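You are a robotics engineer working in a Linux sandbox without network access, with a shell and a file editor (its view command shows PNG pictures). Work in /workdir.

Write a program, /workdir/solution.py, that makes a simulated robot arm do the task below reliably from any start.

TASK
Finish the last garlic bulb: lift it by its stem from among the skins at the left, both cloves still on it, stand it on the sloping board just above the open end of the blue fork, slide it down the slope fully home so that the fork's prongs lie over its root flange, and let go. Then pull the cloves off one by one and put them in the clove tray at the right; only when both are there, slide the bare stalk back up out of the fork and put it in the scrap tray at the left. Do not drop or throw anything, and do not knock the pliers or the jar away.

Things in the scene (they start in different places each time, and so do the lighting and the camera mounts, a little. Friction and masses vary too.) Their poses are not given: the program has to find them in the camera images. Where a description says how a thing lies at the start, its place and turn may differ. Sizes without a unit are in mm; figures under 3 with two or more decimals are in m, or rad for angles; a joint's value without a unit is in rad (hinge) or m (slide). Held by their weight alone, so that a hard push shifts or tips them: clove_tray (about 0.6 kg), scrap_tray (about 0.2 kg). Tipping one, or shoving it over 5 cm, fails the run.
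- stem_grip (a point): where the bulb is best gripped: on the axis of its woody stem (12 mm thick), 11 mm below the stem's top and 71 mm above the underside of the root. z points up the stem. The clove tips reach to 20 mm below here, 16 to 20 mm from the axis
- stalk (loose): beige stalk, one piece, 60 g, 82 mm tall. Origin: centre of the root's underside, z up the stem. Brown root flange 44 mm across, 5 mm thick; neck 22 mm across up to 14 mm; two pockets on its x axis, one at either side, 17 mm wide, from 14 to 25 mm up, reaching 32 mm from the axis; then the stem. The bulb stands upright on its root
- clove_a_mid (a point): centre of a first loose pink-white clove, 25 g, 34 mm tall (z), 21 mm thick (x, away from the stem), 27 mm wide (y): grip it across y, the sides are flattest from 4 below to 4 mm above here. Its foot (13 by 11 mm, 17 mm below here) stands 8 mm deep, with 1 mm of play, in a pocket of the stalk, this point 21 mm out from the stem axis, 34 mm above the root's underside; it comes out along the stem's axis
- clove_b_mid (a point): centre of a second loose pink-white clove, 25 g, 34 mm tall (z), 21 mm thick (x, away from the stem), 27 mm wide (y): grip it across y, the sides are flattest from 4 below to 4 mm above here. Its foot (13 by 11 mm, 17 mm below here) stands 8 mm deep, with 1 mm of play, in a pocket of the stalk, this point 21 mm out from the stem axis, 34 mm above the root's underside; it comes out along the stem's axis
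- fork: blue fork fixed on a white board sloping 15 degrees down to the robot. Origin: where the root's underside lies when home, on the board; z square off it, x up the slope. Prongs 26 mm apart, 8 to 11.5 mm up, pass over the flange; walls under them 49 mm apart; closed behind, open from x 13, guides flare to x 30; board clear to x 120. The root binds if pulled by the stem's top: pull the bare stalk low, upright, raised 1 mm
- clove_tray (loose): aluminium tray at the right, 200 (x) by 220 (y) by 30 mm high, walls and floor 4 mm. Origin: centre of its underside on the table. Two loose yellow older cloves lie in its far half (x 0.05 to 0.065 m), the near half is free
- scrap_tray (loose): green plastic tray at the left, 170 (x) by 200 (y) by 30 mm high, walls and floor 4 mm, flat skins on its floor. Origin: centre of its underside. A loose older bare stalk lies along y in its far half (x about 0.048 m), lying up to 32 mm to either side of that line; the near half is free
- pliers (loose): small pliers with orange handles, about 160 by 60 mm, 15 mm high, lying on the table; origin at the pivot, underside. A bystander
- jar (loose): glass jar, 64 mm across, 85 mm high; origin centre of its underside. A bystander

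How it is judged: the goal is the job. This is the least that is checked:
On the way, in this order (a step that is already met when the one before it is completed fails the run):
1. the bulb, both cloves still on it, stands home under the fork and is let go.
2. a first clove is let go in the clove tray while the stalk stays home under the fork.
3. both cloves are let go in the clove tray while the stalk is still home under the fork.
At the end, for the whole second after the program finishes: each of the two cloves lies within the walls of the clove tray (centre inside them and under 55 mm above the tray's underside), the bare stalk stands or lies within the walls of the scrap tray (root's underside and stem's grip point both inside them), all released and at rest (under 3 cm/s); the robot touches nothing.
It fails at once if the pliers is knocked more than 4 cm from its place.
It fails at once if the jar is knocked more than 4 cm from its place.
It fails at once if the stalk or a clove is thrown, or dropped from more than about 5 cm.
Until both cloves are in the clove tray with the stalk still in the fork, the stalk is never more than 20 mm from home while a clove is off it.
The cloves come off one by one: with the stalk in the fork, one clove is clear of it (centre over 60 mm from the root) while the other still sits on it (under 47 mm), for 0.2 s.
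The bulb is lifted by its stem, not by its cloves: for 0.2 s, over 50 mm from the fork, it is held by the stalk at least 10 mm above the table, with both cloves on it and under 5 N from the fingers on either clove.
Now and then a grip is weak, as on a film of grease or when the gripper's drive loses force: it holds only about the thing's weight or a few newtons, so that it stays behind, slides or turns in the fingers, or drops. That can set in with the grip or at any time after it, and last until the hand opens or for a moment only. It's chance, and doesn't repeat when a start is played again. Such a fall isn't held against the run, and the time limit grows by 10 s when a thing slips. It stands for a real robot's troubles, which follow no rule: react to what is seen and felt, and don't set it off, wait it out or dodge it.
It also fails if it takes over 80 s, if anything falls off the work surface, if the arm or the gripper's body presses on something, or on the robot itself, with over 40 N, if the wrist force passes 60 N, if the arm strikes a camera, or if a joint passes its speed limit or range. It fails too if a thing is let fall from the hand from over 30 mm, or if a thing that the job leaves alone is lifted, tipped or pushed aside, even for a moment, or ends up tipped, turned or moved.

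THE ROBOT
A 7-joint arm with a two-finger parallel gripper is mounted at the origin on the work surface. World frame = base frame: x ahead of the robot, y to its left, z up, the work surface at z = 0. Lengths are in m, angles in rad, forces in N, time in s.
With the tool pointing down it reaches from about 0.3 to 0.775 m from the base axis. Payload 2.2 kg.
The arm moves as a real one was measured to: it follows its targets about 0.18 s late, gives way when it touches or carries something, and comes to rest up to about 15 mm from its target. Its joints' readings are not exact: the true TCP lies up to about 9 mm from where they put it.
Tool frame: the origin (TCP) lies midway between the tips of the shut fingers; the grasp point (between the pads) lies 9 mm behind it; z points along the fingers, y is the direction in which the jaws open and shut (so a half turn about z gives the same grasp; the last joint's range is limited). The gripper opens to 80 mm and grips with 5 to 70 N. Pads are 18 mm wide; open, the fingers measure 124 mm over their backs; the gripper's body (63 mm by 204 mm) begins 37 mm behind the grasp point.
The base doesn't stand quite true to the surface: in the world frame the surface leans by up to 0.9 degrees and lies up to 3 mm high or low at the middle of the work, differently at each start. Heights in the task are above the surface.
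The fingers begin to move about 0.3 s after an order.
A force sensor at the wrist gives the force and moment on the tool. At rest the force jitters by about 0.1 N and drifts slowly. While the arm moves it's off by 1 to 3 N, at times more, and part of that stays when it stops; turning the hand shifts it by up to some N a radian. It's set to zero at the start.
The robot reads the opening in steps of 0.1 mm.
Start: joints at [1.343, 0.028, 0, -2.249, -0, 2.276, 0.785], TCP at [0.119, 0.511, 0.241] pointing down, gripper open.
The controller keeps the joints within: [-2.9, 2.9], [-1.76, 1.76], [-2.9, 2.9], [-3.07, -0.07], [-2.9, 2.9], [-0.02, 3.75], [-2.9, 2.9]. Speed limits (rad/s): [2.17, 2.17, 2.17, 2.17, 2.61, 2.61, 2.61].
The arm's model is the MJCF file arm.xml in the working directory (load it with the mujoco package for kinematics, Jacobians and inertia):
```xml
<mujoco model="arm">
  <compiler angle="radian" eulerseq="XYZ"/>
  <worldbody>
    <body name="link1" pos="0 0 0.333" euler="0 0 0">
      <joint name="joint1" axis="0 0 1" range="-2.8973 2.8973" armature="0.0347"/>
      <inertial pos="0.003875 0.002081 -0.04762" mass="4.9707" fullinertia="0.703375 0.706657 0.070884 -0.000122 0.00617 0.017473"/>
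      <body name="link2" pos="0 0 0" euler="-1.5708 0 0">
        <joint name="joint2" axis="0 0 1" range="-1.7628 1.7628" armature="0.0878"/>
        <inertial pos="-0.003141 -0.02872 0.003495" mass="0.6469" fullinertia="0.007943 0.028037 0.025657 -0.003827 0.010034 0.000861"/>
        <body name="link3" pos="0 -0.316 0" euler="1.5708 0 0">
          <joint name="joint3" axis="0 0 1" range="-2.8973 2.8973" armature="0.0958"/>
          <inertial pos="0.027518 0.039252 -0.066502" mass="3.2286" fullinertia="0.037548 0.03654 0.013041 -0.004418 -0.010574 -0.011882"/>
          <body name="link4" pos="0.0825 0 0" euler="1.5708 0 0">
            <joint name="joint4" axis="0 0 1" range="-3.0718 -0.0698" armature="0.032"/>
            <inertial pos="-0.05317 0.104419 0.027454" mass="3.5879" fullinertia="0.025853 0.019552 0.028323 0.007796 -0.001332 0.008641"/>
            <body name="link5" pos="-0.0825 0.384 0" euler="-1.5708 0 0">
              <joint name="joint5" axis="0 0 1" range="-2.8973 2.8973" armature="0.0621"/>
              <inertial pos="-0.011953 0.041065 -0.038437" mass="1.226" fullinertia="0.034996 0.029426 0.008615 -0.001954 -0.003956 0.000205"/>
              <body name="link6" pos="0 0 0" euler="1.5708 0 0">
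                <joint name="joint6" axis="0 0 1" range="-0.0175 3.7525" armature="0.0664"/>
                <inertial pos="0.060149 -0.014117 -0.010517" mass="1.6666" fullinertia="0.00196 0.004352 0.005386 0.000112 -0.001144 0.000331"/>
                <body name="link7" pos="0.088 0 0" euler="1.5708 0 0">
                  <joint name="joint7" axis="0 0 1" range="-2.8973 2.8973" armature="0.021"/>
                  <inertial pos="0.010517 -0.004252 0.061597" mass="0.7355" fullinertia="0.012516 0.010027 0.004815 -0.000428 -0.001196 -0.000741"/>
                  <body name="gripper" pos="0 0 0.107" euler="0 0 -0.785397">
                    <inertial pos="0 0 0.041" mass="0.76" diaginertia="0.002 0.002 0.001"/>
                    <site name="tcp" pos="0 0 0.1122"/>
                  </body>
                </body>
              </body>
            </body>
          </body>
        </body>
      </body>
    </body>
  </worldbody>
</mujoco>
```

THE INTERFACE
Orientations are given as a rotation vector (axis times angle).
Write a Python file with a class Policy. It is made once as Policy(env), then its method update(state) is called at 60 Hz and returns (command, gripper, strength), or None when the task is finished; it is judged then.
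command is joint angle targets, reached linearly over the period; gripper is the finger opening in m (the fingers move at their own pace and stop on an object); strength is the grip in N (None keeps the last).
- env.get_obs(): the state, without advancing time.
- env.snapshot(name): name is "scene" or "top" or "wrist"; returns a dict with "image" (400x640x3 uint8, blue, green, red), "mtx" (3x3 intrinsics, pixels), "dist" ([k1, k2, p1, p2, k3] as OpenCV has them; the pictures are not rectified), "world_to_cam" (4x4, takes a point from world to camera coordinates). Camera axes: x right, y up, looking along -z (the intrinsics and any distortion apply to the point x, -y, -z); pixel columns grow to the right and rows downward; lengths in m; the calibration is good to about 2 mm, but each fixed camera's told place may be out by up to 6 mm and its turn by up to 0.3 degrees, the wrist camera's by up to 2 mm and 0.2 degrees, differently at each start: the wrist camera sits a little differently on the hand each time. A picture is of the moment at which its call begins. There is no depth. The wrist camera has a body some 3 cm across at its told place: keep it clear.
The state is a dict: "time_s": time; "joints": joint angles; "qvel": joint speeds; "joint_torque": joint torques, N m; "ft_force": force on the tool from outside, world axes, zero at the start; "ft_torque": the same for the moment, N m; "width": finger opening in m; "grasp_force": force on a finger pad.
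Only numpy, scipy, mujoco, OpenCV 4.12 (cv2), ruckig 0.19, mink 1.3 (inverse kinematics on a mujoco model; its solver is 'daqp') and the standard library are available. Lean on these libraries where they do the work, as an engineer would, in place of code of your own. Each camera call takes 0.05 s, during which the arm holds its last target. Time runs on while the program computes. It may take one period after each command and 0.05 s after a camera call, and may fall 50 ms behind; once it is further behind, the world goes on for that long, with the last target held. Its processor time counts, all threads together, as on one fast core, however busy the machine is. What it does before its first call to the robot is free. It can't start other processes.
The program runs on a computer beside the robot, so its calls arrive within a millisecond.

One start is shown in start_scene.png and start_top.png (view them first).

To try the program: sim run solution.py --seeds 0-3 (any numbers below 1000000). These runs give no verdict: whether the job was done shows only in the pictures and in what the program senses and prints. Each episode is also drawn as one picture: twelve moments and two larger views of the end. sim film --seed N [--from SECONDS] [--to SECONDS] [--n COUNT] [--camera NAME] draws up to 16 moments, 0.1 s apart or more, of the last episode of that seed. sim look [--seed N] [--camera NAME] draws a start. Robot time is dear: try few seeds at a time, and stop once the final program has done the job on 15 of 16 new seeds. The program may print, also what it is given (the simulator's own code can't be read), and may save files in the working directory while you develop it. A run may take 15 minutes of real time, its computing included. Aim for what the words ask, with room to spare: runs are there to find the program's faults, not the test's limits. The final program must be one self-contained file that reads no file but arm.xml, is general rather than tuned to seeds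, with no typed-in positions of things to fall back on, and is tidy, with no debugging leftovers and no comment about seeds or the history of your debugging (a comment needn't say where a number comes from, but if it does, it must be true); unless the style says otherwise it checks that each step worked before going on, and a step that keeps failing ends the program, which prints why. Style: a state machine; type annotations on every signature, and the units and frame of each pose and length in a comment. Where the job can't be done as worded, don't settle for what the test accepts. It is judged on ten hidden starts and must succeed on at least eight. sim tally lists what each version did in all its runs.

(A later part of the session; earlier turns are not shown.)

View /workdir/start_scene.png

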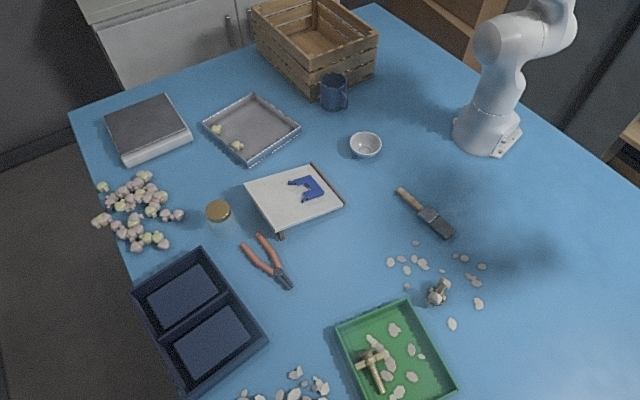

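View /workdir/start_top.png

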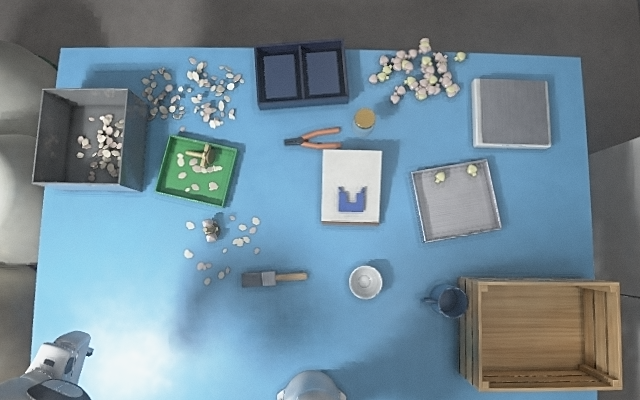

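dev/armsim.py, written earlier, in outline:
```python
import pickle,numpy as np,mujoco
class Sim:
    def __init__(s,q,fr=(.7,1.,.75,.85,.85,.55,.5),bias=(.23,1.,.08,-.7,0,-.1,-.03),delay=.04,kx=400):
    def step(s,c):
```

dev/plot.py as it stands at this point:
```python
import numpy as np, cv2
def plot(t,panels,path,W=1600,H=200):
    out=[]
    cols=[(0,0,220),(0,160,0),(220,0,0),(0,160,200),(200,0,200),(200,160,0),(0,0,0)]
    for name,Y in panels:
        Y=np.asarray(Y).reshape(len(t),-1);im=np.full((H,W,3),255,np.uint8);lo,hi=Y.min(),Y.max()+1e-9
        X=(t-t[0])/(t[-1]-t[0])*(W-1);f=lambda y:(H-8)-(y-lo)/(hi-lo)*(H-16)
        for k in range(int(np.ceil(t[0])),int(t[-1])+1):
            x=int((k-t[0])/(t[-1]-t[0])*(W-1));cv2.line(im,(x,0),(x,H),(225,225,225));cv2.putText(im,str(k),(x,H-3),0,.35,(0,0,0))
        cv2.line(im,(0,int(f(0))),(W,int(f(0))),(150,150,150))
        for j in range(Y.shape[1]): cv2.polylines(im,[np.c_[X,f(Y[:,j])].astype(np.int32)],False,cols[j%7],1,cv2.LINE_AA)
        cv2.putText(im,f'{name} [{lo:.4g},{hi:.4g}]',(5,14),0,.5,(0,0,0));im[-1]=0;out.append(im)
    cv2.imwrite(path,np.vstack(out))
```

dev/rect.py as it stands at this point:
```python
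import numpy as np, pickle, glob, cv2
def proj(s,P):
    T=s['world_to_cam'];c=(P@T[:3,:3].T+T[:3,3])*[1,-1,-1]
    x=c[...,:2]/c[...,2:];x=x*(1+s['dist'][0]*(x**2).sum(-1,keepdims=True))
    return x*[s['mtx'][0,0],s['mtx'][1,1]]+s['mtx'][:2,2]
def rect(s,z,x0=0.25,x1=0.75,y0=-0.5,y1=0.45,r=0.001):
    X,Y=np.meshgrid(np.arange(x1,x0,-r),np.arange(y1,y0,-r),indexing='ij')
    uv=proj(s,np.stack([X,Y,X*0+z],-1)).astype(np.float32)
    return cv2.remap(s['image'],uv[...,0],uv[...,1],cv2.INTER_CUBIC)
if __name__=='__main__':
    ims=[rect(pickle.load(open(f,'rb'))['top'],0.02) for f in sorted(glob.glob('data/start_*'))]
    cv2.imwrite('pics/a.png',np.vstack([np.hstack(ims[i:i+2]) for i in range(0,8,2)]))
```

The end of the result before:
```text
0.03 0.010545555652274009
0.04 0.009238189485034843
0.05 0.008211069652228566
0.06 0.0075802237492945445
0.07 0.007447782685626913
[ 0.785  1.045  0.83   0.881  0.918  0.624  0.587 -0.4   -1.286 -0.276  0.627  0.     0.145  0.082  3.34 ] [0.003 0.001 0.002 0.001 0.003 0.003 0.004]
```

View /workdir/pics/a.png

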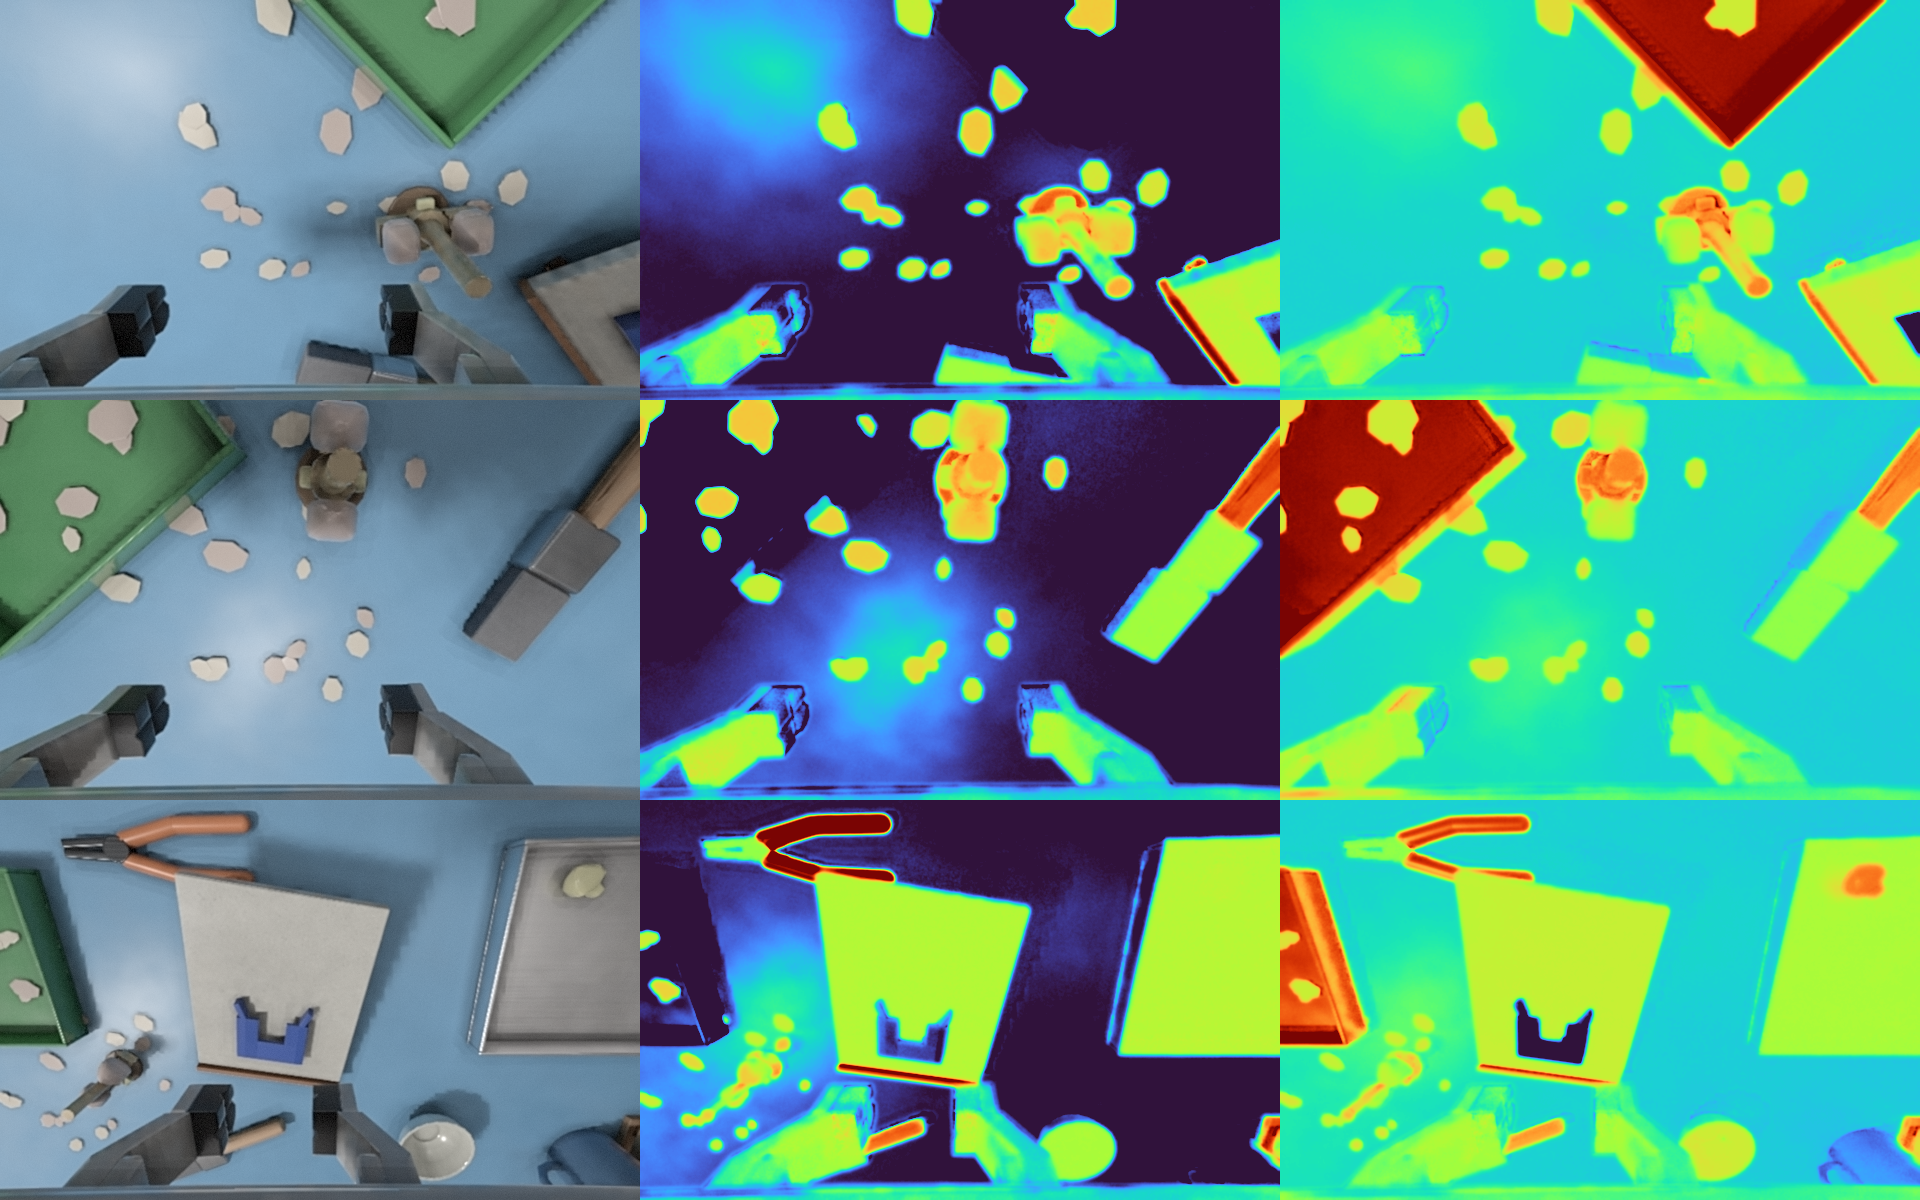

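```bash
cd /workdir; cat > dev/ctl.py <<'E'
import numpy as np,mujoco,mink,collections
from armsim import Sim
from plot import plot
from scipy.spatial.transform import Rotation as Rot, Slerp
np.set_printoptions(precision=2,suppress=True,linewidth=200)
def down(yaw,pitch=0,sl=0): return (Rot.from_euler('y',sl)*Rot.from_euler('z',yaw)*Rot.from_euler('y',pitch)*Rot.from_euler('x',np.pi)).as_matrix()
m=mujoco.MjModel.from_xml_path('arm.xml');d=mujoco.MjData(m)
q0=np.array([1.343,0.028,0,-2.249,0,2.276,.785])
cfg=mink.Configuration(m);task=mink.FrameTask('tcp','site',1.,.3);post=mink.PostureTask(m,[0,0,.05,0,0,0,0]);post.set_target(q0);cfg.update(q0)
T=cfg.get_transform_frame_to_world('tcp','site').as_matrix();p0,R0=T[:3,3],T[:3,:3]
Q=[];ends=[]
for p,R,T in [([.4,.25,.15],down(1),1.4),([.41,.255,.11],down(1.3),.7),([.411,.254,.06],down(1.3),.8),([.411,.254,.13],down(1.3),.7),([.56,0,.14],down(1.57,0,-.26),1.3),([.565,0.003,.11],down(1.57,0,-.26),1.),([.52,0.003,.098],down(1.57,0,-.26),1.5),([.51,0.003,.15],down(1.57,0,-.26),.7),([.52,0.05,.11],down(1.57,.55,-.26),1),([.53,0.03,.07],down(1.57,.55,-.26),.8),([.532,0.03,.07],down(1.57,.55,-.26),.3),([.52,0.03,.12],down(1.57,.55,-.26),.8),([.5,-.3,.1],down(1.57),1.3)]:
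    sl=Slerp([0,1],Rot.from_matrix([R0,R]));n=int(T*60);p=np.array(p)
    for i in range(1,n+37):
        u=min(1,i/n);u=min(1,u**3*(10-15*u+6*u*u))
        task.set_target(mink.SE3.from_rotation_and_translation(mink.SO3.from_matrix(sl(u).as_matrix()),p0+(p-p0)*u))
        for k in range(2): cfg.integrate_inplace(mink.solve_ik(cfg,[task,post],1.,'daqp',1e-9),1.)
        Q.append(cfg.q.copy())
    ends.append(len(Q)-37);p0,R0=p,R
Q=np.array(Q)
def fk(q):
    d.qpos[:]=q;mujoco.mj_kinematics(m,d);return d.site_xpos[0].copy(),d.site_xmat[0].reshape(3,3).copy()
FR=np.array([.785,1.045,.83,.88,.92,.62,.59]);J=np.zeros((6,7));M=np.zeros((7,7))
def run(seed,kp,ki,ff,fe,e0=.002,lag=4,doplot=False):
    rng=np.random.default_rng(seed)
    s=Sim(q0,FR*rng.uniform(.7,1.3,7),np.array([-.4,-1.29,-.28,.63,0,.15,.08])*rng.uniform(0,1.3,7),rng.uniform(.045,.07),rng.uniform(330,450))
    I=np.zeros(7);E=[];A=[];sg=np.zeros(7)
    for i in range(len(Q)):
        g=lambda k:Q[max(i-k,0)]
        v=(g(0)-g(1))*60;a=(g(0)-2*g(1)+g(2))*3600;q=s.d.qpos+rng.normal(0,2e-5,7);e=g(lag)-q
        d.qpos[:]=g(0);mujoco.mj_forward(m,d);mujoco.mj_jacSite(m,d,J[:3],J[3:],0);Ma=np.zeros(7);mujoco.mj_mulM(m,d,Ma,a)
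        K=np.diag(Sim.Kq)+J.T@np.diag([400]*3+[15]*3)@J;D=np.diag(Sim.Dq)+J.T@np.diag([37]*3+[2]*3)@J
        I=np.clip(I+ki*(K@np.clip(e,-.01,.01))/60,-3,3)
        fr=FR*np.clip(ff*v/.01+fe*e/e0,-1,1)*.85
        s.step(g(0)+kp*e+np.linalg.solve(K,D@v+Ma+fr+I))
        p,R=fk(s.d.qpos);pr,Rr=fk(g(lag-1));E.append((p-pr)*1e3);A.append(Rot.from_matrix(R@Rr.T).as_rotvec()*57.3)
    E=np.array(E);A=np.array(A)
    if doplot: plot(np.arange(len(Q))/60,[('q',Q),('e',E),('a',A)],'pics/a.png',H=300)
    n=np.linalg.norm(E,axis=1);ix=np.array(ends)
    return n.mean(),n.max(),n[ix+12].mean(),n[ix+12].max(),n[ix+33].mean(),n[ix+33].max(),np.linalg.norm(A,axis=1)[ix+20].max()
for c in [(0,2,1,0),(.5,3,1,0),(0,2,1,1),(.5,2,1,1),(.5,4,1,1),(1,3,1,1),(1,3,1,.5),(1,6,1,.5),(1.5,5,1,.5),(1,3,1,2),(1,3,3,1)]:
    print(c,np.mean([run(k,*c) for k in range(4)],0))
run(0,1,3,1,1,doplot=True)
E
python dev/ctl.py
```

View /workdir/pics/a.png

```text
(0, 2, 1, 0) [2.16 6.6  1.92 3.85 1.79 3.47 0.7 ]
(0.5, 3, 1, 0) [1.56 5.33 1.33 2.49 1.11 2.14 0.34]
(0, 2, 1, 1) [1.56 5.89 1.24 2.51 0.75 1.45 0.39]
(0.5, 2, 1, 1) [1.2  4.76 0.79 1.75 0.59 1.12 0.25]
(0.5, 4, 1, 1) [1.27 4.92 0.98 2.19 0.56 0.93 0.26]
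(1, 3, 1, 1) [1.08 4.51 0.73 1.71 0.53 1.07 0.21]
(1, 3, 1, 0.5) [1.12 4.64 0.78 1.93 0.58 1.01 0.22]
(1, 6, 1, 0.5) [1.48 6.56 1.28 4.09 0.85 2.17 0.26]
(1.5, 5, 1, 0.5) [ 51.83 369.73  64.14 257.45  47.46 149.62  24.82]
(1, 3, 1, 2) [1.06 4.4  0.8  1.88 0.51 1.06 0.24]
(1, 3, 3, 1) [1.07 4.4  0.63 1.54 0.53 1.15 0.23]
```

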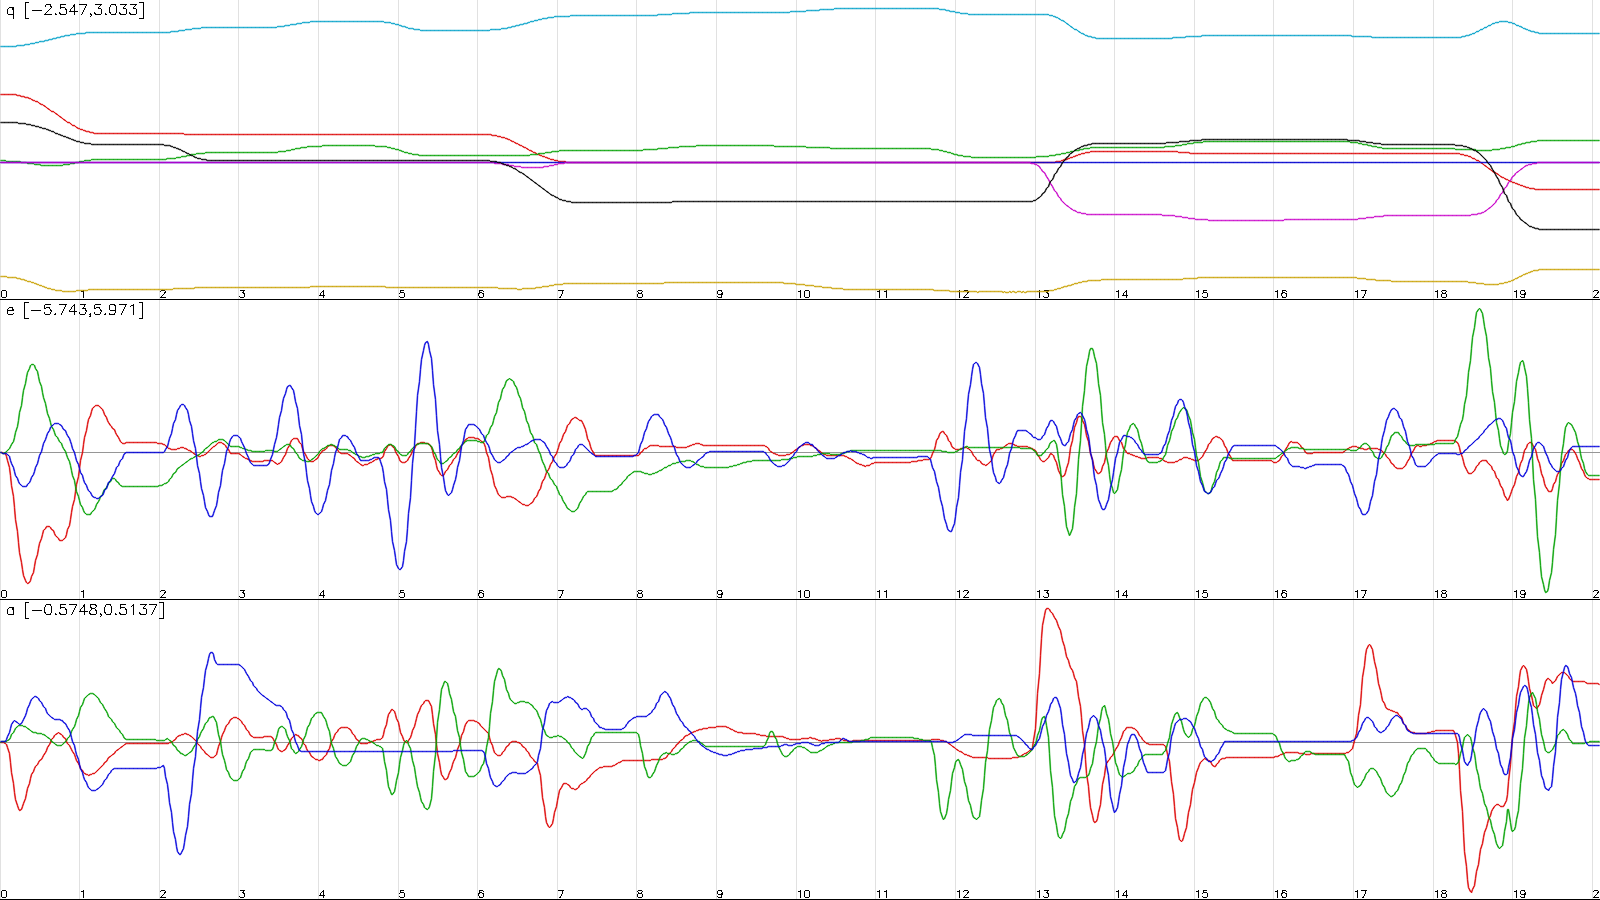

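```bash
cd /workdir; cat > dev/an4.py <<'E'
import pickle,numpy as np,cv2,glob
from rect import proj
np.set_printoptions(precision=3,suppress=True,linewidth=200)
bul=[(165,365),(1178,320),(300,828),(1045,878),(208,1320),(1222,1218),(240,1838),(1207,1745)]
brd=[(465,120),(1380,180),(460,630),(1275,650),(415,1130),(1410,1200),(410,1600),(1345,1590)]
try_=[(690,190),(1690,220),(820,690),(1690,740),(750,1140),(1700,1210),(740,1680),(1620,1630)]
def w(p,z): u,v=np.array(p)*1.0128;return np.array([.75-(v%500)*1e-3,.45-(u%950)*1e-3,z])
def ch(s,P):
    u,v=proj(s,P).astype(int);m=np.log(s['image'][v-3:v+4,u-3:u+4].reshape(-1,3).mean(0)+8);return np.array([m[2]-m[1],m[1]-m[0],np.exp(m[1])/100])
cols=[]
for i,f in enumerate(sorted(glob.glob('data/start_*'))):
    d=pickle.load(open(f,'rb'));m=np.log(np.median(d['wrist']['image'][50:250,400:600].reshape(-1,3),0)+8)
    print(i,ch(d['top'],w(brd[i],.04)),ch(d['scene'],w(brd[i],.04)),ch(d['top'],w(try_[i],0)),'table',ch(d['top'],np.array([.4,-.25,0])),ch(d['scene'],np.array([.4,-.25,0])),m[2]-m[1],m[1]-m[0])
    c=[]
    for n in('top','scene'):
        u,v=proj(d[n],w(bul[i],.03)).astype(int);im=d[n]['image'][v-30:v+30,u-30:u+30];L=np.log(cv2.GaussianBlur(im.astype(np.float32),(0,0),.6)+8)
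        g=lambda a,k:cv2.applyColorMap(np.clip(128+a*k,0,255).astype(np.uint8),cv2.COLORMAP_TURBO)
        c+=[im,g(L[...,2]-L[...,1],500),g(L[...,1]-L[...,0],350)]
    cols.append(cv2.resize(np.vstack(c),None,fx=4,fy=4,interpolation=cv2.INTER_CUBIC))
cv2.imwrite('pics/a.png',np.hstack(cols))
E
python dev/an4.py
```

View /workdir/pics/a.png

```text
0 [-0.003  0.003  2.371] [-0.003 -0.006  1.911] [-0.037  0.013  1.977] table [-0.319 -0.183  1.48 ] [-0.311 -0.194  1.194] -0.25331442894757306 -0.1670540846631665
1 [0.003 0.027 2.215] [-0.019  0.01   1.778] [ 0.004 -0.006  2.208] table [-0.307 -0.19   1.743] [-0.303 -0.191  1.407] -0.26298945986140954 -0.15593480162076023
2 [-0.001 -0.013  1.888] [-0.    -0.003  1.764] [-0.019 -0.029  1.284] table [-0.336 -0.209  1.41 ] [-0.306 -0.187  1.37 ] -0.2588616339162897 -0.15665381004537604
3 [-0.012  0.009  1.976] [-0.004  0.01   1.888] [-0.044 -0.016  1.54 ] table [-0.334 -0.197  1.428] [-0.302 -0.184  1.428] -0.25746829385528436 -0.15327387135372383
4 [-0.     0.025  1.93 ] [0.    0.035 1.594] [-0.018 -0.013  1.7  ] table [-0.345 -0.199  1.611] [-0.33  -0.18   1.323] -0.25746829385528436 -0.15327387135372383
5 [ 0.014 -0.003  2.371] [ 0.02  -0.009  1.903] [ 0.012 -0.015  2.31 ] table [-0.325 -0.178  1.899] [-0.304 -0.185  1.513] -0.25621880299599553 -0.1638878551051164
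6 [-0.01  -0.015  1.679] [-0.003 -0.007  1.55 ] [-0.019 -0.024  2.013] table [-0.315 -0.195  1.712] [-0.301 -0.183  1.529] -0.2710348390186246 -0.15312240210169215
7 [0.003 0.007 2.135] [-0.002  0.014  1.708] [-0.012 -0.034  1.874] table [-0.338 -0.215  1.604] [-0.308 -0.19   1.327] -0.23556607131276674 -0.1488456275975656
```

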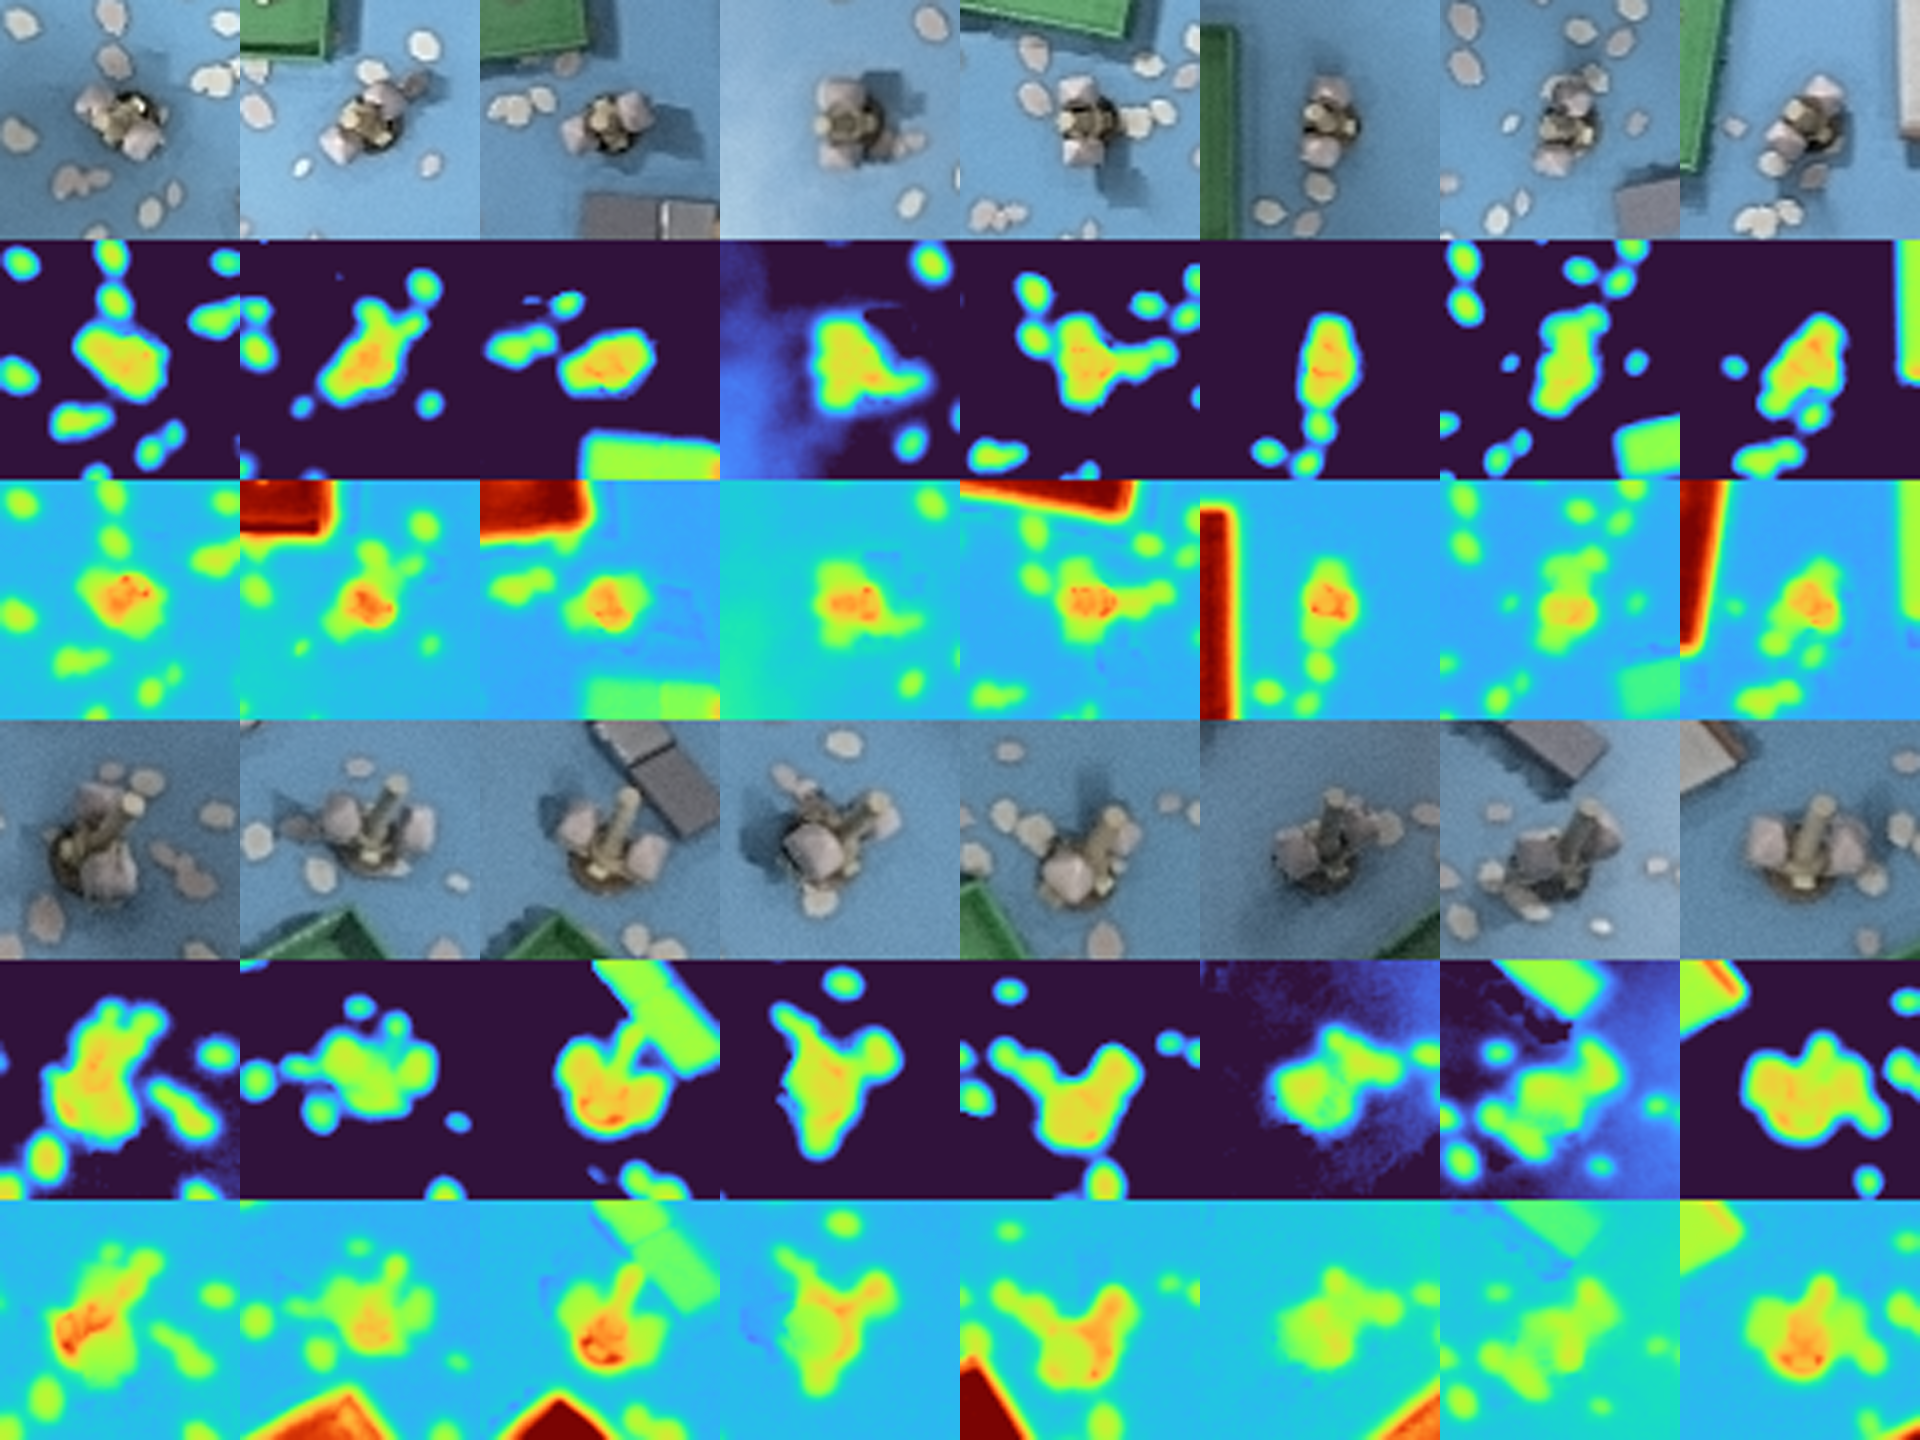

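```bash
cd /workdir; cat > dev/an5.py <<'E'
import pickle,numpy as np,cv2
from rect import proj
from scipy.optimize import least_squares
from scipy.spatial.transform import Rotation as Rot
np.set_printoptions(precision=2,suppress=True,linewidth=200)
log,shots=pickle.load(open('data/p1.pkl','rb'))
s=shots[8]
px=lambda x,y:np.array([110+(x+.5)/5-.5,90+(y-800+.5)/5-.5])
def T(x): return Rot.from_euler('ZY',[x[3],-np.radians(15)]).as_matrix(),x[:3]
obs=np.array([px(92,860),px(125,1422),px(510,940),px(492,1522),px(506,1133),px(500,1358),px(293,1094),px(298,1312)])
def res(x):
    R,p=T(x);xb,yo,xi=x[4:]
    P=np.array([[xb,-yo,11.5],[xb,yo,11.5],[13,-yo,11.5],[13,yo,11.5],[13,-13,11.5],[13,13,11.5],[xi,-13,11.5],[xi,13,11.5]])*[1,-1,1]*1e-3
    return (proj(s,P@R.T+p)-obs).ravel()
r=least_squares(res,[.5,0,.03,-.2,-35,33,-12],x_scale=[1e-3]*3+[.01,1,1,1]);print(r.x[:3]*1e3,r.x[3:],r.fun)
R,p=T(r.x)
# rectified views on the prong-top plane
out=[]
for k in (8,5,6,7):
    X,Y=np.meshgrid(np.arange(50,-50,-.125),np.arange(50,-50,-.125),indexing='ij')
    uv=proj(shots[k],np.stack([X,Y,X*0+11.5],-1)*1e-3@R.T+p).astype(np.float32)
    im=cv2.remap(shots[k]['image'],uv[...,0],uv[...,1],cv2.INTER_CUBIC)
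    for g in range(0,800,80): im[g,::3]=(0,255,255);im[::3,g]=(0,255,255)
    out.append(im)
cv2.imwrite('pics/a.png',np.vstack([np.hstack(out[:2]),np.hstack(out[2:])]))
E
python dev/an5.py
```

View /workdir/pics/a.png

```text
[486.91  14.69  41.32] [ -0.17 -38.86  33.71 -13.52] [-0.14  0.22  0.04  0.26  0.11 -0.04  0.25 -0.04 -0.18  0.52 -0.32  0.21  0.24 -0.71  0.01 -0.42]
```

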